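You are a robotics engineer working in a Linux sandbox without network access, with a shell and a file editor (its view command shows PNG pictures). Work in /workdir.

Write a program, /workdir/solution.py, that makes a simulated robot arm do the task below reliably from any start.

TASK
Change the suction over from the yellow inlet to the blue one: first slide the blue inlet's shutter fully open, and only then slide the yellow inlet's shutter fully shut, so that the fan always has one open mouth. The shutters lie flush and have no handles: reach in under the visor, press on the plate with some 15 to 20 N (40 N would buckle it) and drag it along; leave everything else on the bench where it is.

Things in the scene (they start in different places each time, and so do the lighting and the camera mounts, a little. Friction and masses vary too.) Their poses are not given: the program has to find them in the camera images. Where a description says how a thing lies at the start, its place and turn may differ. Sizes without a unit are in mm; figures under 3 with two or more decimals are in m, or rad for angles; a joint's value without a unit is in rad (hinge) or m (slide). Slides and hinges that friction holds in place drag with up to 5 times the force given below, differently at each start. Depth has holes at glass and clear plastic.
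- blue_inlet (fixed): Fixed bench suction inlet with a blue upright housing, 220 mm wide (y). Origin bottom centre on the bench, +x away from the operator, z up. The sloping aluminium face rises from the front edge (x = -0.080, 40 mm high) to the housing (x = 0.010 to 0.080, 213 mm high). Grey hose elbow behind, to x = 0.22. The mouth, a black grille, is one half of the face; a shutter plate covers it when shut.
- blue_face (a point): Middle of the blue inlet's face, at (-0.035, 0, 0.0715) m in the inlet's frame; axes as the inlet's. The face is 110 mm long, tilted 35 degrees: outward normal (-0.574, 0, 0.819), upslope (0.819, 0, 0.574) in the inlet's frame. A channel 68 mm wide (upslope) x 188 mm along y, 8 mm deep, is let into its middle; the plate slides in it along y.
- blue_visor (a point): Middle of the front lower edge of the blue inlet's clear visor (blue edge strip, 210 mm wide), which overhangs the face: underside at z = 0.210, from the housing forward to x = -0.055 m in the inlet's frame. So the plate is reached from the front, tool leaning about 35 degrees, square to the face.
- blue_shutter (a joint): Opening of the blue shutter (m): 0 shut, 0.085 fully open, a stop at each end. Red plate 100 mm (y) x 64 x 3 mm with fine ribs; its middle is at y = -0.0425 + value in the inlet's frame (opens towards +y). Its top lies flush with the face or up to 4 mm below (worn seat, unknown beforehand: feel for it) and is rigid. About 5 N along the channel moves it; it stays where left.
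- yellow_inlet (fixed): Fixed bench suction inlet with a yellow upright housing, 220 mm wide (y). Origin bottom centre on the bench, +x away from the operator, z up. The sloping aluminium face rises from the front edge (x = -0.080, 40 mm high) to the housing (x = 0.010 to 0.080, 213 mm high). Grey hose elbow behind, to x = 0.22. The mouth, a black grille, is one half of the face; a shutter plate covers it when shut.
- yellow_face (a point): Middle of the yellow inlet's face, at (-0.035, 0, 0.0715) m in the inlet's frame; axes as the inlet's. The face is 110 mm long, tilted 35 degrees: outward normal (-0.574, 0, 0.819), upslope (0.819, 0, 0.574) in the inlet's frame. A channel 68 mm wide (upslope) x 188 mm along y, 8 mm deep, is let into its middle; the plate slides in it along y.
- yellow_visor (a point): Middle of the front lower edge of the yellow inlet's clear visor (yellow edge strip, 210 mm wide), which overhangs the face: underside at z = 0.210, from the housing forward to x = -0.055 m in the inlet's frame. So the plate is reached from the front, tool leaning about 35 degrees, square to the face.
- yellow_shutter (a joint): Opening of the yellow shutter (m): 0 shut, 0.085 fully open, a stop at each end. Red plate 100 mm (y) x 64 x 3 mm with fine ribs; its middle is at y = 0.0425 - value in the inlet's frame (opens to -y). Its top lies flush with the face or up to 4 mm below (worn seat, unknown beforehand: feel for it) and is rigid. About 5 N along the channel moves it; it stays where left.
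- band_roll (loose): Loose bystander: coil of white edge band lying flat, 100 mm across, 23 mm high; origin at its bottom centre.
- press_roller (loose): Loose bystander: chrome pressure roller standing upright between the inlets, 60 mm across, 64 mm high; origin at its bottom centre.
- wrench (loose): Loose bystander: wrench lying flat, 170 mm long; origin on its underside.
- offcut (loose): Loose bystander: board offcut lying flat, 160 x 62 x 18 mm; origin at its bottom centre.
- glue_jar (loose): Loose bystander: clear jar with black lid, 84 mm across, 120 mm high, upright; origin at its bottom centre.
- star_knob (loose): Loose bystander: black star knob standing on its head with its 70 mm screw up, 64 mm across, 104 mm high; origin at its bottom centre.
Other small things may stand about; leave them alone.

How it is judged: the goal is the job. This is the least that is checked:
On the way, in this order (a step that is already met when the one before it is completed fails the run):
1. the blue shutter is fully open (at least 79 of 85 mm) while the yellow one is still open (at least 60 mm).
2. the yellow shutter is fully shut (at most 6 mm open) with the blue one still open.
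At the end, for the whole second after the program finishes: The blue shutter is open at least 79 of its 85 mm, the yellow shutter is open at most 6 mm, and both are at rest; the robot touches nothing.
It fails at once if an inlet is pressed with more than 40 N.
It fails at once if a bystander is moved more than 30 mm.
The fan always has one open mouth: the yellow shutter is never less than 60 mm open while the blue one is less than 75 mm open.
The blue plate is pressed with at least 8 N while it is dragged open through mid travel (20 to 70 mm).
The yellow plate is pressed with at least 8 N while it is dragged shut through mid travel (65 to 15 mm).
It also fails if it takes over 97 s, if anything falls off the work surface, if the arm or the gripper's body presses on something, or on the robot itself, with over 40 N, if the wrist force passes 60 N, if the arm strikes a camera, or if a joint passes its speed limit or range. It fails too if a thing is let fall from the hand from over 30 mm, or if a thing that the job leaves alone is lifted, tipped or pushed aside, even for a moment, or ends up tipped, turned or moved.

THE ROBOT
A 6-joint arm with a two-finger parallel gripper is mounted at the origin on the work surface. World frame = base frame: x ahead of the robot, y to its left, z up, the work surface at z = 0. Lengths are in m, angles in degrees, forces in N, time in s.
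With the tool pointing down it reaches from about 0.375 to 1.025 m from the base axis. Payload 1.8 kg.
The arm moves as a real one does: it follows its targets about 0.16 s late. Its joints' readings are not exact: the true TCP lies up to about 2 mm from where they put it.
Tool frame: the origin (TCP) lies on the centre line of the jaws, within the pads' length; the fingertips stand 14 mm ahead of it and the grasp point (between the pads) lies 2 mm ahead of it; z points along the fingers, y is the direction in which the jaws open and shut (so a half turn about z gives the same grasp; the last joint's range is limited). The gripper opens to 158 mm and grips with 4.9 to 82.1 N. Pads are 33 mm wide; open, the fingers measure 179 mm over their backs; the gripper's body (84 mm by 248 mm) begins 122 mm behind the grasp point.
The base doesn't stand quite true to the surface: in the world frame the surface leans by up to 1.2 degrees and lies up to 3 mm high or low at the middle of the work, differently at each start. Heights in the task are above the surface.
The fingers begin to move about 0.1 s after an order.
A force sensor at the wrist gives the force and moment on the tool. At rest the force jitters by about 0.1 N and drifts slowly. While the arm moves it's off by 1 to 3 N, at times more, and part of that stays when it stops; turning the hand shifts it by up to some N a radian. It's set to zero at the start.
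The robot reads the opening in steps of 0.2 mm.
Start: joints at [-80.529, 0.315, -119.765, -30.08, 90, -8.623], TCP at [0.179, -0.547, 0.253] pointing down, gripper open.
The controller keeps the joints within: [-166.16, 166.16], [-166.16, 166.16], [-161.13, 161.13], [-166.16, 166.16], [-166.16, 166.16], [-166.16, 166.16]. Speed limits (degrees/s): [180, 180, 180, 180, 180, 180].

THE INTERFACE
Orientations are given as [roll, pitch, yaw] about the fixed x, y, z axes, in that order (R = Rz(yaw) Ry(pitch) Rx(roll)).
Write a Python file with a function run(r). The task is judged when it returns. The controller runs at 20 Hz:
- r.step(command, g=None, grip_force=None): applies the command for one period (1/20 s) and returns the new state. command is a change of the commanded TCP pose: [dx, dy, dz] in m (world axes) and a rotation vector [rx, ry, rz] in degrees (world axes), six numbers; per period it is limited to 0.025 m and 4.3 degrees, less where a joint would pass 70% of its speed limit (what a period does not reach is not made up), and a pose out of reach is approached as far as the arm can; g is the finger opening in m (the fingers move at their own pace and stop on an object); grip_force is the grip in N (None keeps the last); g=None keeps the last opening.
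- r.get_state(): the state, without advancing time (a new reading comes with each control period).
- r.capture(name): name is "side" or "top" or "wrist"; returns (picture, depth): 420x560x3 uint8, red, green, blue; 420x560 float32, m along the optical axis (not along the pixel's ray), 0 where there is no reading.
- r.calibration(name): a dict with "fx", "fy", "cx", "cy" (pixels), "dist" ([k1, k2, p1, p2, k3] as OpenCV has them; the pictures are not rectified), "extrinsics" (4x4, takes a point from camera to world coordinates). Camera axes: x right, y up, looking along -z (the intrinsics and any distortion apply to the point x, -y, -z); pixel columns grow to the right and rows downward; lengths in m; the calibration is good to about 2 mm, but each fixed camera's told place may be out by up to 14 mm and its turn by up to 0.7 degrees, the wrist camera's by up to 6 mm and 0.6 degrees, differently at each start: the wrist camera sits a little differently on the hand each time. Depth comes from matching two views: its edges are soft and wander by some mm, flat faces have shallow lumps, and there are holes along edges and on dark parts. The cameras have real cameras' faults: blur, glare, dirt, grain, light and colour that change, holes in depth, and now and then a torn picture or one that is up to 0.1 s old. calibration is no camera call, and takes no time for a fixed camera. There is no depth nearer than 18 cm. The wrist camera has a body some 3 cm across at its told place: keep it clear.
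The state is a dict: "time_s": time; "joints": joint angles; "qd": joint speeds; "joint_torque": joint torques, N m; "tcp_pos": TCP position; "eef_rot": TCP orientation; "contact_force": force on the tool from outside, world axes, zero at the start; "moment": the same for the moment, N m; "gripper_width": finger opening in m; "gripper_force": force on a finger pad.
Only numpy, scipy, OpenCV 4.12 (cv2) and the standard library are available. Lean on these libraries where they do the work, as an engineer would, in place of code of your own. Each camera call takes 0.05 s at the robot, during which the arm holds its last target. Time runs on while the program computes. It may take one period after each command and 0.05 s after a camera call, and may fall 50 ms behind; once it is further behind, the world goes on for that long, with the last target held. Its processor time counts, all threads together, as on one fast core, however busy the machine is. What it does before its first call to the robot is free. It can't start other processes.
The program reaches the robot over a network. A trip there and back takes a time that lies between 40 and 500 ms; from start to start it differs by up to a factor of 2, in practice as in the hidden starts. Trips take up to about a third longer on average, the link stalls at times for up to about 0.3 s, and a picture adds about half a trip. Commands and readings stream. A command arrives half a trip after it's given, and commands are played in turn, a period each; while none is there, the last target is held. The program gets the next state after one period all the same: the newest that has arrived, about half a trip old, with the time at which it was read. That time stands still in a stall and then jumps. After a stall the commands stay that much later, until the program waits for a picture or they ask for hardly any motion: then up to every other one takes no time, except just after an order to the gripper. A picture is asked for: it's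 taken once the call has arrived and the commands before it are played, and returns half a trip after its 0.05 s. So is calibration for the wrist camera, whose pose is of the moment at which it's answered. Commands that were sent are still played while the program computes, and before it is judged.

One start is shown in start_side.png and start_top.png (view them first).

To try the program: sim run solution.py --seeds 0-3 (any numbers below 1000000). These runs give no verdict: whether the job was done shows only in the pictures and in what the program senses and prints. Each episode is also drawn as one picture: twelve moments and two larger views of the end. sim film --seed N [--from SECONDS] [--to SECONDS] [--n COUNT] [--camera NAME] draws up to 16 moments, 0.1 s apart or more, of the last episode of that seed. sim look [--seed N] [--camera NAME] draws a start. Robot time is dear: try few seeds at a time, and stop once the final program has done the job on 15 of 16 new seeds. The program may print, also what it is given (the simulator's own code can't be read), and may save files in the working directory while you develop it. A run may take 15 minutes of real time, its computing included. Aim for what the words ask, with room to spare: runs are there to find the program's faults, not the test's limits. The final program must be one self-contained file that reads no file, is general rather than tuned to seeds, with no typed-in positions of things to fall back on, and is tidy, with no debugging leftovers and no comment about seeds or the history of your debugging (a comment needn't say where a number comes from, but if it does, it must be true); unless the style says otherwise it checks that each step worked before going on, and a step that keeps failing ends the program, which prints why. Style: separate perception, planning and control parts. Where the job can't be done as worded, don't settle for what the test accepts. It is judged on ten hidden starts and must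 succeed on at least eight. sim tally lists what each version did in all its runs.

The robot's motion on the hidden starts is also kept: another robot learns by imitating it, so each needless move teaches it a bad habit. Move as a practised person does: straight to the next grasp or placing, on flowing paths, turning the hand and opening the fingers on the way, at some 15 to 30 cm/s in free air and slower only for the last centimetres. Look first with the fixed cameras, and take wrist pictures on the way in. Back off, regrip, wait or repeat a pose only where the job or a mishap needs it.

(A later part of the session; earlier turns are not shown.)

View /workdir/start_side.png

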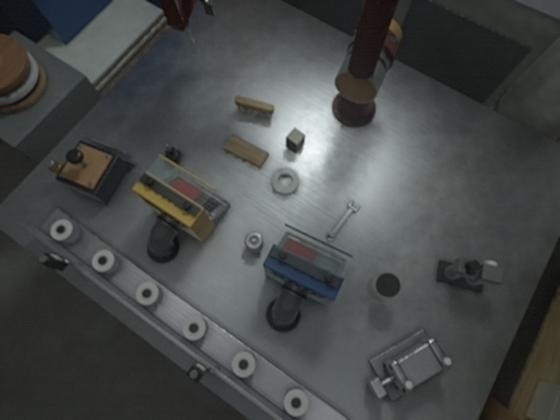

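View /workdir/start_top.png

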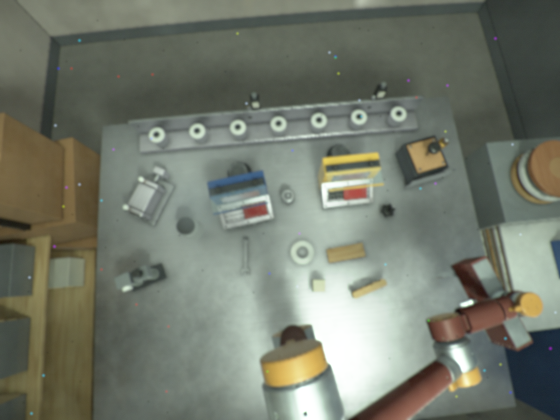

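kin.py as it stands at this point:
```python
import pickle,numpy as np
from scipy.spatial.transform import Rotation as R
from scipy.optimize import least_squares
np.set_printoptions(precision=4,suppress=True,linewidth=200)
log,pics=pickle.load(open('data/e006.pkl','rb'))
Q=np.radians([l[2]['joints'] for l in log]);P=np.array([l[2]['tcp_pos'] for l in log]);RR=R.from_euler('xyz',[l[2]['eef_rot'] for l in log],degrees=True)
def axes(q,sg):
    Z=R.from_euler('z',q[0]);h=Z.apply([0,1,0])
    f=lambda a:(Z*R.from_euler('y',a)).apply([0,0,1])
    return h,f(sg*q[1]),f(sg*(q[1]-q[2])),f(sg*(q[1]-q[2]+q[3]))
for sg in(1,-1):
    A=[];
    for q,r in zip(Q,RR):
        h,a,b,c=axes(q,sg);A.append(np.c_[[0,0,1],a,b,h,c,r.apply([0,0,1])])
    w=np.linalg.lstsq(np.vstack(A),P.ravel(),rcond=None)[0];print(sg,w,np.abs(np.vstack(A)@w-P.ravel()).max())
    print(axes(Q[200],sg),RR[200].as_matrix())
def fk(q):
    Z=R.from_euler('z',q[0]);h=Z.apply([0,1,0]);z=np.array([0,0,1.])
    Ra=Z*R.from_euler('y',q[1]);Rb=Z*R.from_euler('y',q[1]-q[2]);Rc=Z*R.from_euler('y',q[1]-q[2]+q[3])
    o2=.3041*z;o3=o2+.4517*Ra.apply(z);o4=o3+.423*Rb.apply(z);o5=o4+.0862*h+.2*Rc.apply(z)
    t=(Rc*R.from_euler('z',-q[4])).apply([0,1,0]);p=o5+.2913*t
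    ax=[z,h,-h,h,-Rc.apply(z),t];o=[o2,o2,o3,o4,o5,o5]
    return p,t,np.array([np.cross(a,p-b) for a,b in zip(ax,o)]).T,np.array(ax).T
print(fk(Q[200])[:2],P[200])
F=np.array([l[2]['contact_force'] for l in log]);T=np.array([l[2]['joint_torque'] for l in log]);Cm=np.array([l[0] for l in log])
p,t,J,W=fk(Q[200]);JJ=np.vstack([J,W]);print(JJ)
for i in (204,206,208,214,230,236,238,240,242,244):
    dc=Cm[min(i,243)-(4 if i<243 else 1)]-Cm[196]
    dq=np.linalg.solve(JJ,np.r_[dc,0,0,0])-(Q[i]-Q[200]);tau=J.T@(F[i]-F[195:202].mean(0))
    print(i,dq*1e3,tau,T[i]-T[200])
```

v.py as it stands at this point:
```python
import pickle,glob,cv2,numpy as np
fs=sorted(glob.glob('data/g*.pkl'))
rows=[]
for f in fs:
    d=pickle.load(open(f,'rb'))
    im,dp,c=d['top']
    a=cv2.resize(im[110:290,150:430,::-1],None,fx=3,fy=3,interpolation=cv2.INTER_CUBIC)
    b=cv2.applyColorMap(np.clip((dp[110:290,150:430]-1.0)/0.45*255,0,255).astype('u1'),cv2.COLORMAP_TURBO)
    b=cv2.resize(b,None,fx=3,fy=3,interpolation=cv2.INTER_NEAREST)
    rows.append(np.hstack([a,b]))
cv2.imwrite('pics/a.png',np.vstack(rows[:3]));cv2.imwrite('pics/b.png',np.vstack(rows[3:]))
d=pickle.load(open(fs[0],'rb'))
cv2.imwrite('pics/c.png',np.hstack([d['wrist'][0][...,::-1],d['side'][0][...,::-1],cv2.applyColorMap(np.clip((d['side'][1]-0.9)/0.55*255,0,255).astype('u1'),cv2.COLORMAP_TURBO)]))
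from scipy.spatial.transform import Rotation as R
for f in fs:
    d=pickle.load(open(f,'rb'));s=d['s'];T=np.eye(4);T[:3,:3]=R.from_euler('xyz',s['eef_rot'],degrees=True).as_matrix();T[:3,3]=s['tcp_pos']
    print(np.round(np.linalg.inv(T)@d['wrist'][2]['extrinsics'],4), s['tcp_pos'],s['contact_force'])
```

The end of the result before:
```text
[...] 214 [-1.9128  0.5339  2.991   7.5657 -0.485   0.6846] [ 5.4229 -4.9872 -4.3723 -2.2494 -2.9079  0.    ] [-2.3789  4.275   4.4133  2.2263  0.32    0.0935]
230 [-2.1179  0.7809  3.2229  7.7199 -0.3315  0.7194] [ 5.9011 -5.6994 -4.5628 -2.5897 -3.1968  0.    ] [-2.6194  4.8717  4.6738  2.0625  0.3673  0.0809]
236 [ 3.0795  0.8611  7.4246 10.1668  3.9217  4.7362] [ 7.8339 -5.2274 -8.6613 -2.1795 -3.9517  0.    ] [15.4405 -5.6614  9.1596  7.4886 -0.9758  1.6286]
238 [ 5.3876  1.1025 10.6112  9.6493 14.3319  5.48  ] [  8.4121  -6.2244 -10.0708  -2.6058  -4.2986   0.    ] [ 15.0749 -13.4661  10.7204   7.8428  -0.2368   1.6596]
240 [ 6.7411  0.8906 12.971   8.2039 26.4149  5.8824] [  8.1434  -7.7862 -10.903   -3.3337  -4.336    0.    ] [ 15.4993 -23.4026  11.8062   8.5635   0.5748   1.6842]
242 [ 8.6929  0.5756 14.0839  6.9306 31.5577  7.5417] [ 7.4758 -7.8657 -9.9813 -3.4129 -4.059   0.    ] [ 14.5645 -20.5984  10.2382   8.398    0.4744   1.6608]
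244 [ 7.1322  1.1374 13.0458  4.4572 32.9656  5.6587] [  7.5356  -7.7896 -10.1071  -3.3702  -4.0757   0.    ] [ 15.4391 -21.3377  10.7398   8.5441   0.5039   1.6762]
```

```bash
cd /workdir; sed -i "s/R.from_euler('z',-q\[4\])).apply(\[0,1,0\])/R.from_euler('z',q[4])).apply([0,-1,0])/; s/-Rc.apply(z),t\]/Rc.apply(z),t]/" kin.py; python3 kin.py | tail -17
```

```text
(array([0.5909, 0.1926, 0.0933]), array([ 0.5796, -0.121 , -0.8059])) [0.5909 0.1927 0.0932]
[[-0.1926 -0.2005  0.5232 -0.121  -0.0423  0.    ]
 [ 0.5909 -0.0652  0.1701 -0.0393  0.279   0.    ]
 [ 0.     -0.6215  0.3234 -0.3183 -0.0723  0.    ]
 [ 0.     -0.3092  0.3092 -0.3092  0.8019  0.5796]
 [ 0.      0.951  -0.951   0.951   0.2608 -0.121 ]
 [ 1.      0.     -0.      0.      0.5376 -0.8059]]
204 [-0.2207  0.2748  0.5801  0.9484  0.1321  0.1024] [ 0.6702 -1.0663 -1.0054 -0.4779 -0.0747 -0.    ] [-0.4328  0.5687  0.8596  0.5107  0.0169  0.0078]
206 [-0.9982  1.0123  1.9371  2.9042  1.0084  0.3315] [ 1.7557 -3.1687 -2.7954 -1.4285 -0.2967 -0.    ] [-1.7584  2.7487  2.7284  1.3382  0.1968  0.0586]
208 [-1.8077  2.0295  3.473   4.6591  1.858   0.3771] [ 2.6152 -4.5193 -3.9745 -2.0379 -0.3714 -0.    ] [-2.5467  3.1032  3.9318  2.0936  0.2945  0.0762]
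214 [-1.9128  1.2332  3.4454  6.077   2.0895  0.6846] [ 2.7105 -4.9872 -4.3723 -2.2494 -0.4863 -0.    ] [-2.3789  4.275   4.4133  2.2263  0.32    0.0935]
230 [-2.1179  1.5152  3.7     6.1568  2.3717  0.7194] [ 2.9703 -5.6994 -4.5628 -2.5897 -0.5429 -0.    ] [-2.6194  4.8717  4.6738  2.0625  0.3673  0.0809]
236 [ 3.0795 -0.0665  6.8219 12.1414  0.5069  4.7362] [ 3.4032 -5.2274 -8.6613 -2.1795 -0.9136 -0.    ] [15.4405 -5.6614  9.1596  7.4886 -0.9758  1.6286]
238 [ 5.3876 -1.4985  8.9214 15.1859  4.7571  5.48  ] [  3.2308  -6.2244 -10.0708  -2.6058  -1.4169  -0.    ] [ 15.0749 -13.4661  10.7204   7.8428  -0.2368   1.6596]
240 [ 6.7411 -3.4177 10.1719 17.3746 10.5554  5.8824] [  2.3217  -7.7862 -10.903   -3.3337  -2.2702  -0.    ] [ 15.4993 -23.4026  11.8062   8.5635   0.5748   1.6842]
242 [ 8.6929 -5.483  10.1476 19.8271  9.2548  7.5417] [ 1.9968 -7.8657 -9.9813 -3.4129 -2.2834 -0.    ] [ 14.5645 -20.5984  10.2382   8.398    0.4744   1.6608]
244 [ 7.1322 -4.9212  9.1095 17.3537 10.6627  5.6587] [  2.0231  -7.7896 -10.1071  -3.3702  -2.2767  -0.    ] [ 15.4391 -21.3377  10.7398   8.5441   0.5039   1.6762]
```

```bash
cd /workdir; cat base.py - > grab2.py <<'E'
def run(r0):
    r=Rec(r0);o=[]
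    for n in('top','side'):
        o.append(find(*r.capture(n),r.calibration(n)))
    print([round(p[4]['time_s']-p[3]['time_s'],2) for p in r.pics],*[(k,*[ (x[k]*[1,1,1,57.3]).round(3).tolist() if k in x else None for x in o]) for k in('blue','yellow')])
    r.save('f')
E
sim run grab2.py --seeds 6-25 | grep -E "blue|rror"
```

```text
    [0.15, 0.19] ('blue', [0.585, 0.153, 0.005, -0.06], [0.603, 0.171, 0.005, -1.574]) ('yellow', [0.668, -0.254, 0.006, -3.871], [0.681, -0.237, 0.004, -6.214])
    [0.12, 0.14] ('blue', [0.619, -0.151, 0.001, -0.695], [0.627, -0.139, 0.002, -1.268]) ('yellow', [0.67, 0.165, 0.006, 4.221], [0.678, 0.18, 0.008, 3.418])
    [0.12, 0.15] ('blue', [0.613, 0.21, 0.004, 10.935], [0.612, 0.209, 0.003, 9.269]) ('yellow', [0.695, -0.156, 0.004, -1.978], [0.695, -0.159, 0.005, -1.771])
    [0.11, 0.14] ('blue', [0.701, -0.191, 0.003, 1.495], [0.693, -0.178, -0.013, 2.436]) ('yellow', [0.694, 0.207, -0.0, 8.043], [0.682, 0.217, -0.012, 7.95])
    [0.12, 0.16] ('blue', [0.634, 0.177, 0.002, -9.256], [0.637, 0.2, 0.01, -8.907]) ('yellow', [0.648, -0.237, -0.005, 8.132], [0.654, -0.21, 0.003, 8.577])
    [0.13, 0.2] ('blue', [0.574, 0.189, -0.005, -5.387], [0.602, 0.191, 0.004, -6.016]) ('yellow', [0.618, -0.19, -0.002, -15.207], [0.648, -0.188, 0.005, -14.618])
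    [0.15, 0.26] ('blue', [0.582, -0.181, -0.003, -1.56], [0.589, -0.178, 0.007, 0.195]) ('yellow', [0.643, 0.238, -0.003, -6.5], [0.644, 0.237, 0.003, -5.051])
    [0.12, 0.16] ('blue', [0.609, -0.144, 0.012, -3.27], [0.597, -0.15, 0.007, -2.347]) ('yellow', [0.633, 0.228, 0.015, -7.265], [0.619, 0.223, 0.009, -1.896])
    [0.13, 0.17] ('blue', [0.664, -0.208, 0.008, 8.77], [0.679, -0.224, -0.001, 10.745]) ('yellow', [0.617, 0.164, 0.004, 7.791], None)
    [0.12, 0.14] ('blue', [0.642, 0.265, 0.007, -11.847], [0.643, 0.268, 0.006, -10.721]) ('yellow', [0.656, -0.23, -0.003, -8.76], [0.658, -0.219, -0.002, -8.642])
    [0.12, 0.13] ('blue', [0.624, -0.285, 0.011, -1.826], [0.652, -0.282, 0.007, -0.947]) ('yellow', [0.58, 0.205, 0.003, 11.781], [0.606, 0.208, 0.002, 12.644])
    [0.11, 0.14] ('blue', [0.594, 0.169, -0.001, -7.979], [0.606, 0.159, 0.005, -6.933]) ('yellow', [0.582, -0.184, -0.008, 2.933], [0.596, -0.198, 0.001, 3.433])
    [0.12, 0.15] ('blue', [0.643, -0.218, -0.01, -17.79], [0.644, -0.203, 0.0, -17.411]) ('yellow', [0.618, 0.232, -0.006, 5.485], [0.618, 0.246, 0.005, 6.014])
    [0.11, 0.13] ('blue', [0.633, -0.229, -0.01, -14.059], [0.642, -0.237, -0.001, -13.124]) ('yellow', [0.676, 0.23, -0.003, -0.129], [0.684, 0.222, 0.005, 0.988])
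    [0.12, 0.15] ('blue', [0.619, -0.218, 0.013, 4.038], [0.637, -0.21, -0.003, 3.892]) ('yellow', [0.58, 0.228, 0.002, 10.908], [0.597, 0.235, -0.011, 11.941])
    [0.12, 0.14] ('blue', [0.659, 0.25, 0.015, -8.564], [0.647, 0.246, -0.012, -9.552]) ('yellow', [0.676, -0.221, 0.016, -11.93], [0.661, -0.227, -0.008, -11.352])
    [0.13, 0.18] ('blue', [0.646, -0.182, -0.004, -0.51], [0.65, -0.165, 0.008, 2.051]) ('yellow', [0.652, 0.199, -0.005, 14.519], [0.653, 0.209, 0.008, 14.929])
    [0.15, 0.19] ('blue', [0.641, 0.151, -0.001, -13.443], [0.632, 0.159, 0.001, -12.024]) ('yellow', [0.603, -0.139, 0.002, -3.149], [0.603, -0.13, 0.004, -2.393])
    [0.14, 0.2] ('blue', [0.598, -0.145, -0.01, 7.528], [0.615, -0.163, -0.003, 8.838]) ('yellow', [0.576, 0.24, -0.003, -6.37], [0.595, 0.215, 0.001, -5.655])
    [0.14, 0.2] ('blue', [0.576, 0.139, -0.012, -4.693], [0.593, 0.155, -0.004, -5.916]) ('yellow', [0.601, -0.232, -0.009, 10.484], [0.612, -0.217, -0.003, 9.894])
```

```bash
cd /workdir; cat > ik.py <<'E'
import numpy as np
from scipy.spatial.transform import Rotation as R
def elbow(p,t):
    w=p-.2913*t;a=np.arctan2(w[1],w[0])-np.arcsin(.0862/np.hypot(*w[:2]));h=np.array([-np.sin(a),np.cos(a),0])
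    c=np.cross(t,h);c/=np.linalg.norm(c);o=w-.0862*h-.2*c-[0,0,.3041]
    d=np.linalg.norm(o);return np.degrees(np.arccos((d*d-.4517**2-.423**2)/(2*.4517*.423))),np.hypot(*o[:2]),o[2]+.3041
print(elbow(np.array([0.5909,0.1927,0.0932]),np.array([0.5796,-0.121,-0.8059])))
n=np.array([-.574,0,.819]);u=np.array([.819,0,.574]);f=np.array([-.035,0,.0715])
for org,yaw in(([.55,.14,0],0),([.55,-.14,0],0),([.55,-.14,0],-15),([.55,-.14,0],15),([.6,.16,0],0)):
  Z=R.from_euler('z',yaw,degrees=True);print(org,yaw)
  for s,d,tilt,y in((0,0,35,-.0425),(0,0,35,.0425),(.03,0,35,.0425),(.06,0,35,.0425),(.06,0,35,-.0425),(.1,0,35,-.0425),(.1,0,28,-.0425),(.1,0,22,-.0425),(.1,.02,22,-.0425),(.11,.02,18,-.0425),(.16,0,20,-.0425),(.16,.03,15,-.0425)):
    a=np.radians(tilt);t=np.array([np.sin(a),0,-np.cos(a)]);x=np.array([np.cos(a),0,np.sin(a)])
    tip=f+s*n-d*u+[0,y,0];tcp=tip-.014*t;cam=tcp-.2143*t+.0676*x;v=np.array([-.058,0,.21])-cam
    ax=.98*t-.1955*x;k=(f-cam)@n/(v@n)
    print('  ',s,d,tilt,y,np.round(elbow(org+Z.apply(tcp),Z.apply(t)),3),'strip depth %.3f'%(v@ax),'shadow u %.3f'%((cam+k*v-f)@u))
E
python3 ik.py
```

```text
(np.float64(138.00754552268702), np.float64(0.30322762129888603), np.float64(0.220450720636293))
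[0.55, 0.14, 0] 0
   0 0 35 -0.0425 [153.32    0.179   0.207] strip depth 0.101 shadow u 0.052
   0 0 35 0.0425 [149.666   0.21    0.21 ] strip depth 0.101 shadow u 0.052
   0.03 0 35 0.0425 [152.92    0.195   0.234] strip depth 0.130 shadow u 0.054
   0.06 0 35 0.0425 [155.924   0.179   0.259] strip depth 0.160 shadow u 0.055
   0.06 0 35 -0.0425 [1.60242e+02 1.45000e-01 2.56000e-01] strip depth 0.160 shadow u 0.055
   0.1 0 35 -0.0425 [1.64244e+02 1.22000e-01 2.89000e-01] strip depth 0.199 shadow u 0.056
   0.1 0 28 -0.0425 [1.61538e+02 1.41000e-01 3.29000e-01] strip depth 0.193 shadow u 0.038
   0.1 0 22 -0.0425 [157.797   0.161   0.362] strip depth 0.188 shadow u 0.021
   0.1 0.02 22 -0.0425 [1.60378e+02 1.45000e-01 3.50000e-01] strip depth 0.180 shadow u 0.035
   0.11 0.02 18 -0.0425 [1.57756e+02 1.54000e-01 3.79000e-01] strip depth 0.184 shadow u 0.025
   0.16 0 20 -0.0425 [1.56831e+02 1.34000e-01 4.21000e-01] strip depth 0.240 shadow u 0.026
   0.16 0.03 15 -0.0425 [1.56593e+02 1.30000e-01 4.28000e-01] strip depth 0.218 shadow u 0.032
[0.55, -0.14, 0] 0
   0 0 35 -0.0425 [152.051   0.199   0.228] strip depth 0.101 shadow u 0.052
   0 0 35 0.0425 [154.884   0.172   0.218] strip depth 0.101 shadow u 0.052
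   0.03 0 35 0.0425 [1.58512e+02 1.54000e-01 2.44000e-01] strip depth 0.130 shadow u 0.054
   0.06 0 35 0.0425 [1.61898e+02 1.36000e-01 2.70000e-01] strip depth 0.160 shadow u 0.055
   0.06 0 35 -0.0425 [158.233   0.166   0.282] strip depth 0.160 shadow u 0.055
   0.1 0 35 -0.0425 [1.61308e+02 1.44000e-01 3.18000e-01] strip depth 0.199 shadow u 0.056
   0.1 0 28 -0.0425 [157.509   0.166   0.351] strip depth 0.193 shadow u 0.038
   0.1 0 22 -0.0425 [153.583   0.188   0.378] strip depth 0.188 shadow u 0.021
   0.1 0.02 22 -0.0425 [155.999   0.173   0.368] strip depth 0.180 shadow u 0.035
   0.11 0.02 18 -0.0425 [153.379   0.183   0.393] strip depth 0.184 shadow u 0.025
   0.16 0 20 -0.0425 [152.243   0.164   0.438] strip depth 0.240 shadow u 0.026
   0.16 0.03 15 -0.0425 [152.155   0.161   0.442] strip depth 0.218 shadow u 0.032
[0.55, -0.14, 0] -15
   0 0 35 -0.0425 [153.29    0.182   0.211] strip depth 0.101 shadow u 0.052
   0 0 35 0.0425 [152.481   0.186   0.207] strip depth 0.101 shadow u 0.052
   0.03 0 35 0.0425 [156.078   0.169   0.232] strip depth 0.130 shadow u 0.054
   0.06 0 35 0.0425 [1.59486e+02 1.51000e-01 2.57000e-01] strip depth 0.160 shadow u 0.055
   0.06 0 35 -0.0425 [1.60382e+02 1.46000e-01 2.62000e-01] strip depth 0.160 shadow u 0.055
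   0.1 0 35 -0.0425 [1.64464e+02 1.21000e-01 2.95000e-01] strip depth 0.199 shadow u 0.056
   0.1 0 28 -0.0425 [1.61116e+02 1.43000e-01 3.34000e-01] strip depth 0.193 shadow u 0.038
   0.1 0 22 -0.0425 [157.07    0.165   0.365] strip depth 0.188 shadow u 0.021
   0.1 0.02 22 -0.0425 [1.59736e+02 1.48000e-01 3.54000e-01] strip depth 0.180 shadow u 0.035
   0.11 0.02 18 -0.0425 [156.989   0.159   0.382] strip depth 0.184 shadow u 0.025
   0.16 0 20 -0.0425 [1.56117e+02 1.38000e-01 4.25000e-01] strip depth 0.240 shadow u 0.026
   0.16 0.03 15 -0.0425 [1.55893e+02 1.34000e-01 4.32000e-01] strip depth 0.218 shadow u 0.032
[0.55, -0.14, 0] 15
   0 0 35 -0.0425 [148.9     0.231   0.255] strip depth 0.101 shadow u 0.052
   0 0 35 0.0425 [155.878   0.175   0.244] strip depth 0.101 shadow u 0.052
   0.03 0 35 0.0425 [158.839   0.16    0.272] strip depth 0.130 shadow u 0.054
   0.06 0 35 0.0425 [1.61256e+02 1.45000e-01 3.01000e-01] strip depth 0.160 shadow u 0.055
   0.06 0 35 -0.0425 [153.007   0.206   0.312] strip depth 0.160 shadow u 0.055
   0.1 0 35 -0.0425 [154.396   0.19    0.351] strip depth 0.199 shadow u 0.056
   0.1 0 28 -0.0425 [151.04    0.208   0.376] strip depth 0.193 shadow u 0.038
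   0.1 0 22 -0.0425 [147.791   0.226   0.396] strip depth 0.188 shadow u 0.021
   0.1 0.02 22 -0.0425 [149.719   0.215   0.387] strip depth 0.180 shadow u 0.035
   0.11 0.02 18 -0.0425 [147.501   0.223   0.408] strip depth 0.184 shadow u 0.025
   0.16 0 20 -0.0425 [145.876   0.208   0.456] strip depth 0.240 shadow u 0.026
   0.16 0.03 15 -0.0425 [146.011   0.208   0.456] strip depth 0.218 shadow u 0.032
[0.6, 0.16, 0] 0
   0 0 35 -0.0425 [146.541   0.234   0.207] strip depth 0.101 shadow u 0.052
   0 0 35 0.0425 [142.694   0.265   0.21 ] strip depth 0.101 shadow u 0.052
   0.03 0 35 0.0425 [145.806   0.249   0.235] strip depth 0.130 shadow u 0.054
   0.06 0 35 0.0425 [148.674   0.234   0.26 ] strip depth 0.160 shadow u 0.055
   0.06 0 35 -0.0425 [153.027   0.2     0.256] strip depth 0.160 shadow u 0.055
   0.1 0 35 -0.0425 [156.747   0.178   0.289] strip depth 0.199 shadow u 0.056
   0.1 0 28 -0.0425 [154.127   0.196   0.329] strip depth 0.193 shadow u 0.038
   0.1 0 22 -0.0425 [150.652   0.216   0.362] strip depth 0.188 shadow u 0.021
   0.1 0.02 22 -0.0425 [153.153   0.2     0.35 ] strip depth 0.180 shadow u 0.035
   0.11 0.02 18 -0.0425 [150.845   0.209   0.379] strip depth 0.184 shadow u 0.025
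   0.16 0 20 -0.0425 [150.751   0.189   0.421] strip depth 0.240 shadow u 0.026
   0.16 0.03 15 -0.0425 [150.709   0.185   0.429] strip depth 0.218 shadow u 0.032
```

```bash
cd /workdir; cat > t.py <<'E'
import pickle,numpy as np
from scipy.spatial.transform import Rotation as R
np.set_printoptions(precision=4,suppress=True,linewidth=200)
log,pics=pickle.load(open('data/e006.pkl','rb'))
s0=pics[1][4];print(s0['tcp_pos'],s0['eef_rot'])
Rc=R.from_euler('xyz',[180,0,-71.906],degrees=True)
for i,l in enumerate(log):
    Rc=R.from_rotvec(l[1][3:],degrees=True)*Rc
    if i in(2,109,131,267):
        print(i,l[2]['tcp_pos']-l[0],(R.from_euler('xyz',l[2]['eef_rot'],degrees=True)*Rc.inv()).as_rotvec(degrees=True))
E
python3 t.py
```

```text
[ 0.1773 -0.539   0.2423] [-179.8065    1.2812  -71.9027]
2 [ 0.1751 -0.5411  0.2424] [ 1.2354  0.2863 -0.1856]
109 [ 0.1787 -0.5467  0.2525] [ 0.008   0.0015 -0.0132]
131 [ 0.1785 -0.5468  0.2527] [-0.0367 -0.0094 -0.0331]
267 [ 0.1803 -0.5475  0.2525] [ 0.0887 -0.1109 -0.079 ]
```

```bash
cd /workdir; cat > solution.py <<'E'
"""Change the suction over: drag the blue shutter open, then the yellow one shut.

Perception  the fixed cameras find both inlets; a wrist picture on the way in refines
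            each inlet and finds its plate, and another confirms where the plate ended.
Planning    smooth curves that clear the visors and keep the elbow inside its range.
Control     path following, a guarded touch, and a force-controlled drag to the stop.

Lengths are in m, forces in N, angles in rad. A hand pose is [x, y, z, heading, lean]:
the fingertips' place, and the tool's turn about the vertical and its lean away from it.
"Face axes" are (upslope, along the channel, outward normal), from the face's middle.
"""
from collections import deque
from dataclasses import dataclass, replace
from itertools import product

import cv2
import numpy as np
from scipy.interpolate import BPoly
from scipy.ndimage import gaussian_filter1d
from scipy.spatial.transform import Rotation

# Inlet geometry, in the inlet's frame. Both plates have to travel towards +y.
SLOPE = np.radians(35)
FACE_AXES = Rotation.from_euler("y", -SLOPE).as_matrix()
FACE_MIDDLE = np.array([-0.035, 0.0, 0.0715])
HOUSING_TOP = np.array([0.048, 0.0, 0.215])    # middle of the part that shows in depth
VISOR_STRIP = np.array([-0.052, 0.0, 0.215])   # likewise
STRIP_LENGTH = 0.210
PLATE_LENGTH = 0.100
PLATE_END = 0.0425                             # the plate's middle at either stop
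KEEP_OUT = (((-0.058, -0.11, 0.205), (0.08, 0.11, 0.24)),    # visor and its clamp
            ((0.010, -0.11, 0.0), (0.22, 0.11, 0.215)))      # housing and hose

# Robot.
DT = 0.05
TIP_AHEAD = 0.014
START_POSE = np.array([0.179, -0.547, 0.253 - TIP_AHEAD, np.radians(-71.906), 0.0])
SHOULDER_HEIGHT, UPPER_ARM, FOREARM = 0.3041, 0.4517, 0.423
WRIST_OFFSET, WRIST_LINK, TOOL_LINK = 0.0862, 0.2, 0.2913
JOINT_COMPLIANCE = np.array([0.7, 0.25, 0.8, 2.5, 4.3]) * 1e-3    # rad/(N m), joints 1-5
UP = np.array([0.0, 0.0, 1.0])


class Failure(Exception):
    """A step could not be done; the message says why."""


def unit(v):
    return v / np.linalg.norm(v, axis=-1, keepdims=True)


@dataclass(frozen=True)
class Inlet:
    """An inlet's frame in the world."""
    origin: np.ndarray
    axes: np.ndarray

    @property
    def heading(self):
        return np.arctan2(-self.axes[0, 1], self.axes[1, 1])

    @property
    def face_axes(self):
        return self.axes @ FACE_AXES

    def local(self, points):
        return (points - self.origin) @ self.axes

    def to_face(self, points):
        return (self.local(points) - FACE_MIDDLE) @ FACE_AXES

    def from_face(self, coords):
        return self.origin + (FACE_MIDDLE + np.asarray(coords) @ FACE_AXES.T) @ self.axes.T


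# --------------------------------------------------------------------------- perception

class Camera:
    """Lens model of one camera; `pose` takes camera points to the world."""
    STRIDE = 2

    def __init__(self, calibration, stride=1):
        c = calibration
        self.matrix = np.array([[c["fx"], 0, c["cx"]], [0, c["fy"], c["cy"]], [0, 0, 1]])
        self.dist = np.asarray(c["dist"], float)
        self.pose = np.asarray(c["extrinsics"], float)
        self.stride = stride
        grid = np.dstack(np.meshgrid(np.arange(0, 560, stride), np.arange(0, 420, stride)))
        xy = cv2.undistortPoints(grid.reshape(-1, 1, 2).astype(np.float32), self.matrix,
                                 self.dist).reshape(grid.shape)
        self.rays = np.dstack([xy[..., 0], -xy[..., 1], -np.ones(grid.shape[:2])])

    def cloud(self, depth):
        """World points of every stride-th pixel, NaN where there is no reading."""
        depth = depth[::self.stride, ::self.stride]
        points = self.rays * np.where(depth > 0, depth, np.nan)[..., None]
        return points @ self.pose[:3, :3].T + self.pose[:3, 3]

    def sample(self, picture, points):
        """The picture's colours at a grid of world points."""
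        seen = (points.reshape(-1, 3) - self.pose[:3, 3]) @ self.pose[:3, :3] * [1, -1, -1]
        pixels = cv2.projectPoints(seen, np.zeros(3), np.zeros(3), self.matrix, self.dist)[0]
        pixels = pixels.reshape(*points.shape[:2], 2).astype(np.float32)
        return cv2.remap(picture, pixels, None, cv2.INTER_LINEAR).astype(float)


def blobs(mask, least):
    """Masks of the connected parts that have at least `least` pixels."""
    count, labels, stats, _ = cv2.connectedComponentsWithStats(mask.astype(np.uint8))
    return [labels == i for i in range(1, count) if stats[i, cv2.CC_STAT_AREA] >= least]


def long_axis(points):
    """Direction of the points' greatest spread, pointing towards +y."""
    axis = np.linalg.eigh(np.cov(points.T))[1][:, -1]
    return axis * np.sign(axis[1])


def frame_axes(along, up):
    """Right-handed axes with y on `along` and z as near `up` as that allows."""
    y = unit(along)
    x = unit(np.cross(y, up))
    return np.column_stack([x, y, np.cross(x, y)])


def fit_bench(cloud):
    """(a, b, c) of the work surface z = a x + b y + c."""
    points = cloud[::3, ::3].reshape(-1, 3)
    points = points[(abs(points[:, 2]) < 0.06) & (np.hypot(*points[:, :2].T) < 1.0)]
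    rows = np.column_stack([points[:, :2], np.ones(len(points))])
    keep = np.ones(len(points), bool)
    for tolerance in (0.02, 0.01, 0.006, 0.005):
        plane = np.linalg.lstsq(rows[keep], points[keep, 2], rcond=None)[0]
        keep = abs(rows @ plane - points[:, 2]) < tolerance
    return plane


def find_housings(camera, picture, depth):
    """(inlet, yellowness, weight) for each housing top that a fixed camera sees."""
    cloud = camera.cloud(depth)
    plane = fit_bench(cloud)
    up = unit(np.array([-plane[0], -plane[1], 1.0]))
    level = abs(cloud[..., 2] - cloud[..., :2] @ plane[:2] - plane[2] - HOUSING_TOP[2]) < 0.02
    solid = cv2.morphologyEx(level.astype(np.uint8), cv2.MORPH_CLOSE, np.ones((2, 2)))
    solid = cv2.morphologyEx(solid, cv2.MORPH_OPEN, np.ones((3, 3)))
    found = []
    for blob in blobs(solid, 200):
        top = cloud[blob & level]
        rect = cv2.minAreaRect(top[:, :2].astype(np.float32))
        width, length = sorted(rect[1])
        if not (0.04 < width < 0.09 and 0.16 < length < 0.245 and 0.3 < rect[0][0] < 1.0
                and abs(rect[0][1]) < 0.8):
            continue
        sides = np.diff(cv2.boxPoints(rect)[:3], axis=0)
        side = sides[np.argmax(np.linalg.norm(sides, axis=1))]
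        along = unit(side) * np.sign(side[1]) + long_axis(top[:, :2])
        axes = frame_axes(np.append(along, along @ plane[:2]), up)
        middle = np.append(rect[0], plane @ [*rect[0], 1] + HOUSING_TOP[2])
        yellowness = np.mean(picture[blob] @ [0.5, 0.5, -1.0])
        weight = 1.0 if length > 0.2 else 0.1
        found.append((Inlet(middle - axes @ HOUSING_TOP, axes), yellowness, weight))
    return found


def merge_housings(sightings):
    """The blue and the yellow inlet, averaged over their sightings, or None."""
    groups = []
    for sighting in sightings:
        for group in groups:
            if np.linalg.norm(group[0][0].origin - sighting[0].origin) < 0.08:
                group.append(sighting)
                break
        else:
            groups.append([sighting])
    merged = []
    for group in groups:
        inlets, yellowness, weights = zip(*group)
        origin = np.average([i.origin for i in inlets], axis=0, weights=weights)
        axes = Rotation.from_matrix([i.axes for i in inlets]).mean(weights).as_matrix()
        merged.append((np.mean(yellowness), Inlet(origin, axes)))
    merged.sort(key=lambda entry: entry[0])
    if len(merged) < 2 or merged[-1][0] - merged[0][0] < 12:
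        return None
    return merged[0][1], merged[-1][1]


def refine_inlet(inlet, cloud):
    """The inlet placed by its visor strip and face in a wrist cloud, or None."""
    local = inlet.local(cloud)
    near = (abs(local - VISOR_STRIP) < [0.035, 0.15, 0.025]).all(axis=-1)
    parts = blobs(near, 20)
    if not parts:
        return None
    strip = cloud[np.any(parts, axis=0)]
    along, middle = inlet.axes[:, 1], np.median(strip, axis=0)
    for tolerance in (0.015, 0.008):
        strip = strip[np.linalg.norm(np.cross(strip - middle, along), axis=1) < tolerance]
        if len(strip) < 100:
            return None
        along, middle = long_axis(strip), strip.mean(axis=0)
    ends = np.percentile((strip - middle) @ along, [0.5, 99.5])
    if abs(np.ptp(ends) - STRIP_LENGTH) > 0.012:
        return None
    axes = frame_axes(2 * along + inlet.axes[:, 1], inlet.axes[:, 2])
    return Inlet(middle + ends.mean() * along - axes @ VISOR_STRIP, axes)


def plate_height(inlet, cloud, plate):
    """Height of the plate's top over the nominal face."""
    face = inlet.to_face(cloud.reshape(-1, 3))
    on_plate = (abs(face - [0, plate, 0]) < [0.026, 0.042, 0.014]).all(axis=1)
    return np.median(face[on_plate, 2]) if on_plate.sum() > 50 else 0.0


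def find_plate(inlet, camera, picture, height=0.0):
    """Place of the red plate's middle along the channel, or None."""
    pitch, margin = 0.001, 6
    ys = np.arange(-0.115, 0.115, pitch)
    u, y = np.meshgrid(np.arange(-0.02, 0.021, 0.002), ys, indexing="ij")
    colours = camera.sample(picture, inlet.from_face(np.dstack([u, y, np.full_like(u, height)])))
    redness = np.median(colours[..., 0] - colours[..., 1:].mean(axis=-1), axis=0)
    step = np.convolve(redness, np.repeat([1.0, -1.0], margin) / margin, "same")
    length = round(PLATE_LENGTH / pitch)
    rises, falls = np.maximum(step[:-length], 0), np.maximum(-step[length:], 0)
    score = np.sqrt(rises * falls)
    best = np.argmax(score)
    if score[best] < 8:
        return None
    return ys[best] + (PLATE_LENGTH - pitch) / 2


class Eyes:
    """Takes the pictures and turns them into inlet and plate positions."""
    TRIES = 4

    def __init__(self, robot):
        self.robot = robot
        self.wrist = Camera(robot.calibration("wrist"), stride=2)
        self.mount = np.linalg.inv(self.tool_pose()) @ self.wrist.pose

    def tool_pose(self):
        state = self.robot.get_state()
        pose = np.eye(4)
        pose[:3, :3] = Rotation.from_euler("xyz", state["eef_rot"], degrees=True).as_matrix()
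        pose[:3, 3] = state["tcp_pos"]
        return pose

    def wrist_picture(self):
        picture, depth = self.robot.capture("wrist")
        self.wrist.pose = self.tool_pose() @ self.mount
        return picture, depth

    def survey(self):
        """The blue and the yellow inlet as the fixed cameras see them."""
        cameras = {name: Camera(self.robot.calibration(name)) for name in ("top", "side")}
        sightings = []
        for _ in range(self.TRIES):
            for name, camera in cameras.items():
                sightings += find_housings(camera, *self.robot.capture(name))
            inlets = merge_housings(sightings)
            if inlets:
                return inlets
        raise Failure("the fixed cameras do not show a blue and a yellow inlet")

    def inspect(self, rough):
        """The refined inlet, and its plate's place along the channel and height."""
        for _ in range(self.TRIES):
            picture, depth = self.wrist_picture()
            cloud = self.wrist.cloud(depth)
            inlet = refine_inlet(rough, cloud)
            plate = inlet and find_plate(inlet, self.wrist, picture)
            if plate is not None and abs(plate) < PLATE_END + 0.008:
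                return inlet, plate, plate_height(inlet, cloud, plate)
        raise Failure("the wrist camera does not show the visor and the plate")

    def plate(self, inlet, height):
        """The plate's place along the channel now."""
        for _ in range(self.TRIES):
            plate = find_plate(inlet, self.wrist, self.wrist_picture()[0], height)
            if plate is not None:
                return plate
        raise Failure("the wrist camera has lost sight of the plate")


# ----------------------------------------------------------------------------- planning

VIEW_HEIGHT = 0.15               # fingertips over the face for the wrist picture
VIEW_LEAN = np.radians(19)       # leaning fully at that height would fold the elbow too far
HOVER = 0.008                    # the touch begins this far over the plate
TOUCH_BEHIND = 0.010             # touching behind the plate's middle leaves room for slip
CLEARANCE = 0.04
ELBOW_LIMIT = np.radians(157)
SPEED, ACCELERATION, TURN_RADIUS = 0.28, 0.6, 0.25

# Front edges of the shut fingers and of the gripper's body, in tool axes from the tips.
HAND_POINTS = np.array(
    [(0.017, y, -z) for y in (-0.015, 0.015) for z in (0.0, 0.04, 0.08, 0.12)]
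    + [(0.042, y, -0.134) for y in np.linspace(-0.124, 0.124, 5)])


def tool_rotation(pose):
    heading, lean = pose[..., 3], pose[..., 4]
    return Rotation.from_euler("xyz", np.stack([np.full_like(lean, np.pi), -lean, heading], -1))


def pose_over(inlet, y, height):
    """Hand pose over the face: square to it when close, more upright further out."""
    lean = np.interp(height, [0.02, VIEW_HEIGHT], [SLOPE, VIEW_LEAN])
    return np.array([*inlet.from_face([0.0, y, height]), inlet.heading, lean])


def view_pose(inlet):
    return pose_over(inlet, -PLATE_END, VIEW_HEIGHT)


def elbow_angles(poses):
    """How far joint 3 is folded at each hand pose."""
    tool = tool_rotation(poses).apply(UP)
    wrist = poses[:, :3] - (TOOL_LINK + TIP_AHEAD) * tool
    radius = np.maximum(np.hypot(wrist[:, 0], wrist[:, 1]), WRIST_OFFSET)
    base = np.arctan2(wrist[:, 1], wrist[:, 0]) - np.arcsin(WRIST_OFFSET / radius)
    across = np.column_stack([-np.sin(base), np.cos(base), np.zeros_like(base)])
    span = wrist - WRIST_OFFSET * across - WRIST_LINK * unit(np.cross(tool, across))
    span = np.sum((span - SHOULDER_HEIGHT * UP) ** 2, axis=1)
    cosine = (span - UPPER_ARM ** 2 - FOREARM ** 2) / (2 * UPPER_ARM * FOREARM)
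    return np.arccos(np.clip(cosine, -1, 1))


def clearances(poses, inlets):
    """Distance of the hand from the visors and housings at each hand pose."""
    points = poses[:, None, :3] + HAND_POINTS @ tool_rotation(poses).inv().as_matrix()
    nearest = np.full(len(poses), np.inf)
    for inlet in inlets:
        local = inlet.local(points)
        for low, high in KEEP_OUT:
            gaps = np.linalg.norm(local - np.clip(local, low, high), axis=-1)
            nearest = np.minimum(nearest, gaps.min(axis=1))
    return nearest


def bezier(controls, count=120):
    return BPoly(np.asarray(controls)[:, None], [0, 1])(np.linspace(0, 1, count))


def plan_transit(lead_in, goal, inlets):
    """Shortest clear curve that sets off through the `lead_in` poses and ends at `goal`."""
    last = lead_in[-1]
    outward = np.append(unit((last + goal)[:2]), [0, 0, 0])
    upward = np.append(UP, [0, 0])
    thirds = np.array([(2 * last + goal) / 3, (last + 2 * goal) / 3])
    options = [[*lead_in, *(thirds + out * outward + up * upward), goal]
               for out, up in product((-0.08, -0.04, 0, 0.04, 0.08, 0.12), (0, 0.05, 0.1, 0.16))]
    curves = bezier(np.swapaxes(options, 0, 1), 25)
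    poses, shape = curves.reshape(-1, 5), curves.shape[:2]
    gaps = clearances(poses, inlets).reshape(shape)
    travelled = np.linalg.norm(curves[..., :3] - curves[0, :, :3], axis=-1)
    wanted = np.minimum(CLEARANCE, gaps[0] + 0.1 * travelled)
    shortfall = (wanted - gaps).max(axis=0).clip(0)
    overfold = (elbow_angles(poses).reshape(shape) - ELBOW_LIMIT).max(axis=0).clip(0)
    length = np.linalg.norm(np.diff(curves[..., :3], axis=0), axis=-1).sum(axis=0)
    best = np.argmin(length + 30 * shortfall + 10 * overfold)
    if shortfall[best] > CLEARANCE / 2:
        raise Failure("there is no clear path to the next inlet")
    return bezier(options[best])


def plan_descent(start, inlet, y, height):
    """Curve from `start` that ends square to the face, just over the plate."""
    return bezier([start, pose_over(inlet, y, height + 0.035), pose_over(inlet, y, height + HOVER)])


def timed(curve, end_speed=0.0):
    """One pose per control period along the curve, with gentle changes of speed."""
    steps = np.diff(curve, axis=0) * [1, 1, 1, TURN_RADIUS, TURN_RADIUS]
    steps = np.maximum(np.linalg.norm(steps[:, :3], axis=1), np.linalg.norm(steps[:, 3:], axis=1))
    arc = np.append(0, np.cumsum(steps))
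    speed = np.minimum(SPEED, np.sqrt(np.minimum(
        2 * ACCELERATION * arc, end_speed ** 2 + ACCELERATION * (arc[-1] - arc))))
    times = np.append(0, np.cumsum(2 * steps / (speed[:-1] + speed[1:])))
    ticks = np.linspace(0, times[-1], int(np.ceil(times[-1] / DT)) + 1)
    progress = np.interp(ticks, times, arc)[1:]
    return np.column_stack([np.interp(progress, arc, column) for column in curve.T])


# ------------------------------------------------------------------------------ control

GRIP = 60.0
BUMP_FORCE = 12.0                # unexpected in free air
TOUCH_FORCE, TOUCH_SPEED, TOUCH_DEPTH = 3.0, 0.007, 0.025
PRESS_FORCES = (17.5, 20.0, 23.0)    # for the first drag, and after each slip
FORCE_LIMIT = 35.0
FORCE_GAIN = 0.4
LAG = 4                          # periods from a command to its effect on the readings
CREEP_SPEED, DRAG_SPEED, DRAG_ACCELERATION = 0.009, 0.04, 0.06
OVERTRAVEL = 0.005
END_TOLERANCE = 0.004


def tip_stiffness(joints):
    """Stiffness of the fingertips in world axes, from the joints' compliance."""
    q = np.radians(joints)
    base = Rotation.from_euler("z", q[0])
    across = base.apply([0, 1, 0])
    links = base * Rotation.from_euler("y", np.cumsum([q[1], -q[2], q[3]]))
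    upper, fore, wrist = links.apply(UP)
    tool = (links[2] * Rotation.from_euler("z", q[4])).apply([0, -1, 0])
    parts = [UPPER_ARM * upper, FOREARM * fore, WRIST_OFFSET * across + WRIST_LINK * wrist,
             (TOOL_LINK + TIP_AHEAD) * tool]
    levers = np.cumsum(parts[::-1], axis=0)[::-1]
    jacobian = np.cross([UP, across, across, across, wrist], levers[[0, 0, 1, 2, 3]]).T
    return np.linalg.inv(jacobian * JOINT_COMPLIANCE @ jacobian.T)


class Arm:
    """Streams hand poses with the fingers shut, and keeps the latest readings."""

    def __init__(self, robot):
        self.robot = robot
        self.pose = START_POSE.copy()
        self.state = robot.get_state()
        self.forces = deque([self.state["contact_force"]], maxlen=10)
        self.fresh = True

    @property
    def tip(self):
        rotation = Rotation.from_euler("xyz", self.state["eef_rot"], degrees=True)
        return self.state["tcp_pos"] + rotation.apply(TIP_AHEAD * UP)

    @property
    def force(self):
        return self.forces[-1]

    def resting_force(self):
        """The sensor's reading just before the last few periods."""
        return np.median(list(self.forces)[:7], axis=0)

    def command(self, pose):
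        old, new = tool_rotation(self.pose), tool_rotation(pose)
        shift = pose[:3] - self.pose[:3] - TIP_AHEAD * (new.apply(UP) - old.apply(UP))
        turn = (new * old.inv()).as_rotvec(degrees=True)
        state = self.robot.step(np.concatenate([shift, turn]), g=0.0, grip_force=GRIP)
        self.fresh = state["time_s"] > self.state["time_s"]
        self.pose, self.state = pose, state
        if self.fresh:
            self.forces.append(state["contact_force"])

    def nudge(self, shift):
        """Shifts the target, then holds it for as long as the link stalls."""
        self.command(self.pose + np.append(shift, [0, 0]))
        while not self.fresh:
            self.command(self.pose)

    def follow(self, curve, end_speed=0.0):
        """Follows a curve, easing off any load that the arm holds at its start."""
        load = self.pose - curve[0]
        for i, pose in enumerate(timed(curve, end_speed), 1):
            self.command(pose + load * max(0.0, 1 - i / 4))
            if i > 25 and np.linalg.norm(self.force - self.resting_force()) > BUMP_FORCE:
                raise Failure("the hand met something in free air")


def touch(arm, normal):
    """Lowers the fingertips until they feel the plate; returns the sensor's zero."""
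    for _ in range(round(TOUCH_DEPTH / (TOUCH_SPEED * DT))):
        zero = arm.resting_force()
        if (arm.force - zero) @ normal > TOUCH_FORCE:
            return zero
        arm.nudge(-normal * TOUCH_SPEED * DT)
    raise Failure("the fingertips did not find the plate")


class Press:
    """Holds the fingertips square on the plate with a set force while they move along it.

    Commands that have not shown in the readings yet are allowed for through the arm's
    stiffness, which also says how a sideways load would change the pressing force.
    """
    HELD = [0, 2]    # the face axes under force control

    def __init__(self, arm, axes, zero, force):
        self.arm, self.axes, self.zero = arm, axes, zero
        self.target = np.array([0.0, 0.0, force])
        self.stiffness = axes.T @ tip_stiffness(arm.state["joints"]) @ axes
        self.pending = deque([np.array([0, 0, -TOUCH_SPEED * DT])] * LAG, maxlen=LAG)

    @property
    def force(self):
        return (self.arm.force - self.zero) @ self.axes

    def step(self, advance, sliding):
        held, k = self.HELD, self.stiffness
        strain = np.array([0.0, 0.0 if sliding else advance, 0.0])
        error = self.target - self.force + k @ np.sum(self.pending, axis=0)
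        strain[held] = -np.linalg.solve(k[np.ix_(held, held)], (FORCE_GAIN * error + k @ strain)[held])
        self.pending.append(strain)
        self.arm.nudge(self.axes @ [strain[0], advance, strain[2]])


def drag(arm, inlet, zero, force, distance):
    """Presses on the plate and drags it to its stop, about `distance` away."""
    press = Press(arm, inlet.face_axes, zero, force)
    along = inlet.face_axes[:, 1]
    start = arm.tip @ along
    travels = deque([0.0] * 4, maxlen=4)
    speed = 0.0
    for _ in range(round(15 / DT)):
        if np.linalg.norm(press.force) > FORCE_LIMIT:
            return
        travels.append(arm.tip @ along - start)
        sliding = travels[-1] > 0.0015
        left = distance - travels[-1]
        halted = travels[-1] - travels[0] < 0.3 * 3 * DT * speed
        if left < -OVERTRAVEL or (left < END_TOLERANCE and halted):
            return
        braking = max(0.0, left - LAG * DT * speed - END_TOLERANCE)
        wanted = CREEP_SPEED
        if sliding:
            wanted = min(DRAG_SPEED, np.sqrt(CREEP_SPEED ** 2 + 2 * DRAG_ACCELERATION * braking))
        wanted *= np.interp(abs(press.force[2] - force), [3.0, 7.0], [1.0, 0.0])
        speed = min(wanted, speed + DRAG_ACCELERATION * DT)
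        press.step(speed * DT, sliding)


# ------------------------------------------------------------------------------ the job

def lift_off(arm, inlet, height):
    """Control poses that take the fingertips straight off the face."""
    here = np.append(arm.tip, arm.pose[3:])
    y = inlet.to_face(arm.tip)[1]
    return [here, pose_over(inlet, y, 0.02), pose_over(inlet, y, height)]


def slide_shutter(arm, eyes, rough, name):
    """From the viewing pose, slides a plate to its +y stop; returns the refined inlet."""
    inlet, plate, height = eyes.inspect(rough)
    path = plan_descent(arm.pose, inlet, plate - TOUCH_BEHIND, height)
    for force in PRESS_FORCES:
        arm.follow(path, TOUCH_SPEED)
        zero = touch(arm, inlet.face_axes[:, 2])
        print(name, "plate", plate, "height", height, "touch", inlet.to_face(arm.tip), len(arm.robot.log))
        drag(arm, inlet, zero, force, PLATE_END - plate)
        plate = eyes.plate(inlet, height)
        print(f"{name} plate is {1000 * (PLATE_END - plate):.1f} mm from its stop", inlet.to_face(arm.tip), len(arm.robot.log))
        if PLATE_END - plate < END_TOLERANCE:
            return inlet
        again = [pose_over(inlet, plate - TOUCH_BEHIND, height + h) for h in (0.02, HOVER)]
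        path = bezier(lift_off(arm, inlet, 0.02) + again)
    arm.follow(bezier(lift_off(arm, inlet, 0.06)))
    raise Failure(f"the {name} plate does not reach its stop")


def change_over(robot):
    eyes = Eyes(robot)
    blue, yellow = eyes.survey()
    arm = Arm(robot)
    arm.follow(plan_transit([arm.pose], view_pose(blue), (blue, yellow)))
    refined = slide_shutter(arm, eyes, blue, "blue")
    print(blue.origin, refined.origin - blue.origin, np.degrees([blue.heading, refined.heading]))
    blue, yellow = refined, replace(yellow, origin=yellow.origin + refined.origin - blue.origin)
    arm.follow(plan_transit(lift_off(arm, blue, VIEW_HEIGHT), view_pose(yellow), (blue, yellow)))
    refined = slide_shutter(arm, eyes, yellow, "yellow")
    print(yellow.origin, refined.origin - yellow.origin, np.degrees([yellow.heading, refined.heading]))
    yellow = refined
    arm.follow(bezier(lift_off(arm, yellow, 0.06)))


def run(r):
    try:
        change_over(r)
    except Failure as failure:
        print(f"stopped: {failure}")
E
cat > mkdev.sh <<'E'
( cat solution.py; sed -n '/^class Rec/,$p' base.py; cat <<'F'
_run=run
_drag=drag
def drag(arm,inlet,zero,force,distance):
    a=len(arm.robot.log);_drag(arm,inlet,zero,force,distance)
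    arm.robot.drags.append((a,len(arm.robot.log),inlet.face_axes,inlet.from_face([0,0,0]),zero,distance))
def run(r0):
    np.set_printoptions(precision=4,suppress=True)
    r=Rec(r0);r.drags=[]
    try:_run(r)
    finally:
        r.pics.append(['drags',r.drags]);r.save('r')
F
) > dev.py
E
sh mkdev.sh
cat > t.py <<'E'
import pickle,glob,time,numpy as np
from solution import *
np.set_printoptions(precision=3,suppress=True,linewidth=200)
L=[]
for f in sorted(glob.glob('data/g*.pkl')):
    d=pickle.load(open(f,'rb'));L.append([d['top'],d['side']])
for f in sorted(glob.glob('data/f*.pkl')):
    L.append([(p[1],p[2],p[-1]) for p in pickle.load(open(f,'rb'))[1]])
for k,l in enumerate(L):
    t=time.process_time();s=sum([find_housings(Camera(c),a,b) for a,b,c in l],[]);b,y=merge_housings(s);t1=time.process_time()
    o=[]
    for lead,goal in(([START_POSE],view_pose(b)),([pose_over(b,.0325,h) for h in(0,.02,.15)],view_pose(y))):
        c=plan_transit(lead,goal,(b,y));o+=[len(timed(c))*.05,clearances(c[20:],(b,y)).min(),np.degrees(elbow_angles(c).max()),c[:,2].max()]
    t2=time.process_time()
    for i in(b,y):
        c=plan_descent(view_pose(i),i,-.0525,0);o+=[clearances(c,(b,y)).min(),np.degrees(elbow_angles(c).max())]
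    print(k,len(s),np.round([x[1] for x in s]),np.array(o),'%.2f %.3f'%(t1-t,t2-t1))
log,pics=pickle.load(open('data/e006.pkl','rb'))
b,y=merge_housings(sum([find_housings(Camera(p[-1]),p[1],p[2]) for p in pics[:2]],[]))
for p in pics[2:]:
    c=Camera(p[-1],2);t=time.process_time();cl=c.cloud(p[2]);i=refine_inlet(b,cl)
    if i: j=i
    pl=find_plate(j,c,p[1]);print(i and (i.origin-b.origin,np.degrees([i.heading,b.heading])),pl,plate_height(j,cl,pl),j.to_face(p[4]['tcp_pos']),time.process_time()-t)
print(j.face_axes.T@tip_stiffness(log[200][2]['joints'])@j.face_axes)
E
python3 t.py
```

```text
0 4 [ 34. -18.  35. -32.] [  3.55    0.047 150.895   0.239   2.6     0.033 150.096   0.19    0.023 143.125   0.024 145.655] 0.08 0.008
1 4 [ 35. -20.  37. -22.] [  3.7     0.047 152.277   0.239   2.85    0.036 152.979   0.191   0.025 142.465   0.025 141.338] 0.06 0.008
2 4 [-29.  22. -21.  59.] [  2.35    0.047 138.834   0.239   2.25    0.031 151.44    0.19    0.021 140.045   0.021 150.545] 0.05 0.008
3 4 [-30.  35. -31.  42.] [  2.45    0.047 136.791   0.239   2.3     0.037 147.787   0.189   0.027 136.409   0.027 139.214] 0.05 0.008
4 4 [ 42. -43. -32.  58.] [  2.25    0.047 151.371   0.239   2.1     0.033 159.502   0.224   0.024 155.05    0.024 148.102] 0.05 0.008
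5 4 [-21.  45.  36.  -7.] [  3.5     0.047 151.072   0.239   2.65    0.035 147.377   0.192   0.026 144.326   0.026 143.668] 0.05 0.007
6 4 [ 26. -13.  34. -16.] [  3.35    0.047 154.349   0.239   2.75    0.037 155.609   0.201   0.025 153.536   0.025 135.108] 0.05 0.007
7 4 [-31.  58. -26.  41.] [  2.55    0.047 135.672   0.239   2.1     0.035 140.455   0.19    0.026 134.124   0.026 139.148] 0.05 0.007
8 4 [ 24. -12.  36. -22.] [  3.45    0.047 152.906   0.239   2.55    0.036 150.418   0.2     0.025 149.186   0.025 137.037] 0.05 0.007
9 4 [ 31. -22. -42.  58.] [  2.45    0.047 144.342   0.239   1.95    0.033 151.219   0.199   0.022 146.566   0.022 142.152] 0.05 0.007
10 4 [ 44. -20. -21.  32.] [  2.3     0.047 145.792   0.239   2.3     0.032 155.713   0.193   0.022 148.907   0.022 142.681] 0.05 0.008
11 4 [-29.  45.  25. -20.] [  3.55    0.047 151.88    0.239   2.9     0.037 152.582   0.197   0.027 146.038   0.026 134.728] 0.05 0.007
12 4 [ 30. -31.  47. -24.] [  3.45    0.047 155.414   0.239   2.55    0.033 154.161   0.196   0.023 152.493   0.023 146.16 ] 0.05 0.007
13 4 [ 24. -16. -22.  25.] [  2.4     0.047 146.063   0.239   2.1     0.035 153.126   0.208   0.026 149.685   0.026 145.532] 0.05 0.008
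14 4 [-20.  42. -43.  57.] [  2.4     0.047 133.386   0.239   2.15    0.032 147.52    0.197   0.023 131.818   0.023 149.982] 0.05 0.007
15 4 [ 48. -26. -20.  47.] [  2.15    0.047 133.887   0.239   2.4     0.034 149.784   0.199   0.024 134.964   0.024 151.722] 0.05 0.008
16 4 [-21.  34.  39. -17.] [  3.8     0.047 151.969   0.239   3.05    0.036 152.108   0.194   0.025 139.756   0.025 139.911] 0.05 0.008
17 4 [-26.  42.  42. -15.] [  3.4     0.047 154.416   0.239   2.6     0.034 155.733   0.192   0.024 151.939   0.024 146.602] 0.05 0.007
18 4 [-31.  52. -21.  46.] [  2.45    0.047 142.696   0.239   2.25    0.033 147.327   0.191   0.022 144.063   0.022 146.886] 0.05 0.008
19 4 [-36.  37. -18.  32.] [  2.3     0.047 137.918   0.239   2.3     0.032 150.776   0.192   0.023 139.472   0.023 151.277] 0.05 0.007
20 4 [ 31. -20. -16.  37.] [  2.35    0.047 141.378   0.239   2.3     0.032 145.729   0.193   0.023 142.863   0.022 139.184] 0.05 0.008
21 4 [ 51. -17.  52. -31.] [  3.75    0.047 151.478   0.239   2.95    0.037 150.797   0.2     0.026 140.407   0.026 138.912] 0.05 0.008
22 4 [ 28. -21. -34.  47.] [  2.45    0.047 140.011   0.239   2.05    0.036 148.446   0.197   0.025 141.435   0.025 143.681] 0.05 0.007
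23 4 [ 34. -13. -22.  34.] [  2.4     0.047 143.329   0.239   2.25    0.033 156.761   0.191   0.022 145.45    0.022 150.51 ] 0.05 0.008
24 4 [-15.  19.  50. -36.] [  3.45    0.047 152.121   0.239   2.4     0.033 152.779   0.197   0.023 146.908   0.023 150.283] 0.05 0.008
25 4 [ 23. -24.  43. -23.] [  3.3     0.047 156.041   0.239   2.7     0.036 156.663   0.19    0.026 155.429   0.026 139.059] 0.05 0.007
(array([-0.004, -0.003,  0.004]), array([-10.415, -11.183])) -0.03249999999999997 -0.003082505983552468 [ 0.007 -0.042  0.118] 0.007193659999999991
(array([-0.006, -0.001,  0.007]), array([-10.474, -11.183])) -0.03149999999999997 -0.0029778590771167538 [ 0.008 -0.046  0.112] 0.00664738999999992
None -0.03249999999999997 -0.003076446086397187 [ 0.009 -0.048  0.009] 0.005553570000000008
None -0.02949999999999997 -0.003077420762317846 [ 0.009 -0.045  0.009] 0.005673499999999887
(array([-0.007,  0.   ,  0.007]), array([-10.439, -11.183])) -0.02849999999999997 -0.0028383505759591206 [ 0.009 -0.036  0.107] 0.006694289999999992
[[ 2253.505   597.59  -2718.826]
 [  597.59   1918.747 -1761.467]
 [-2718.826 -1761.467 10190.938]]
```

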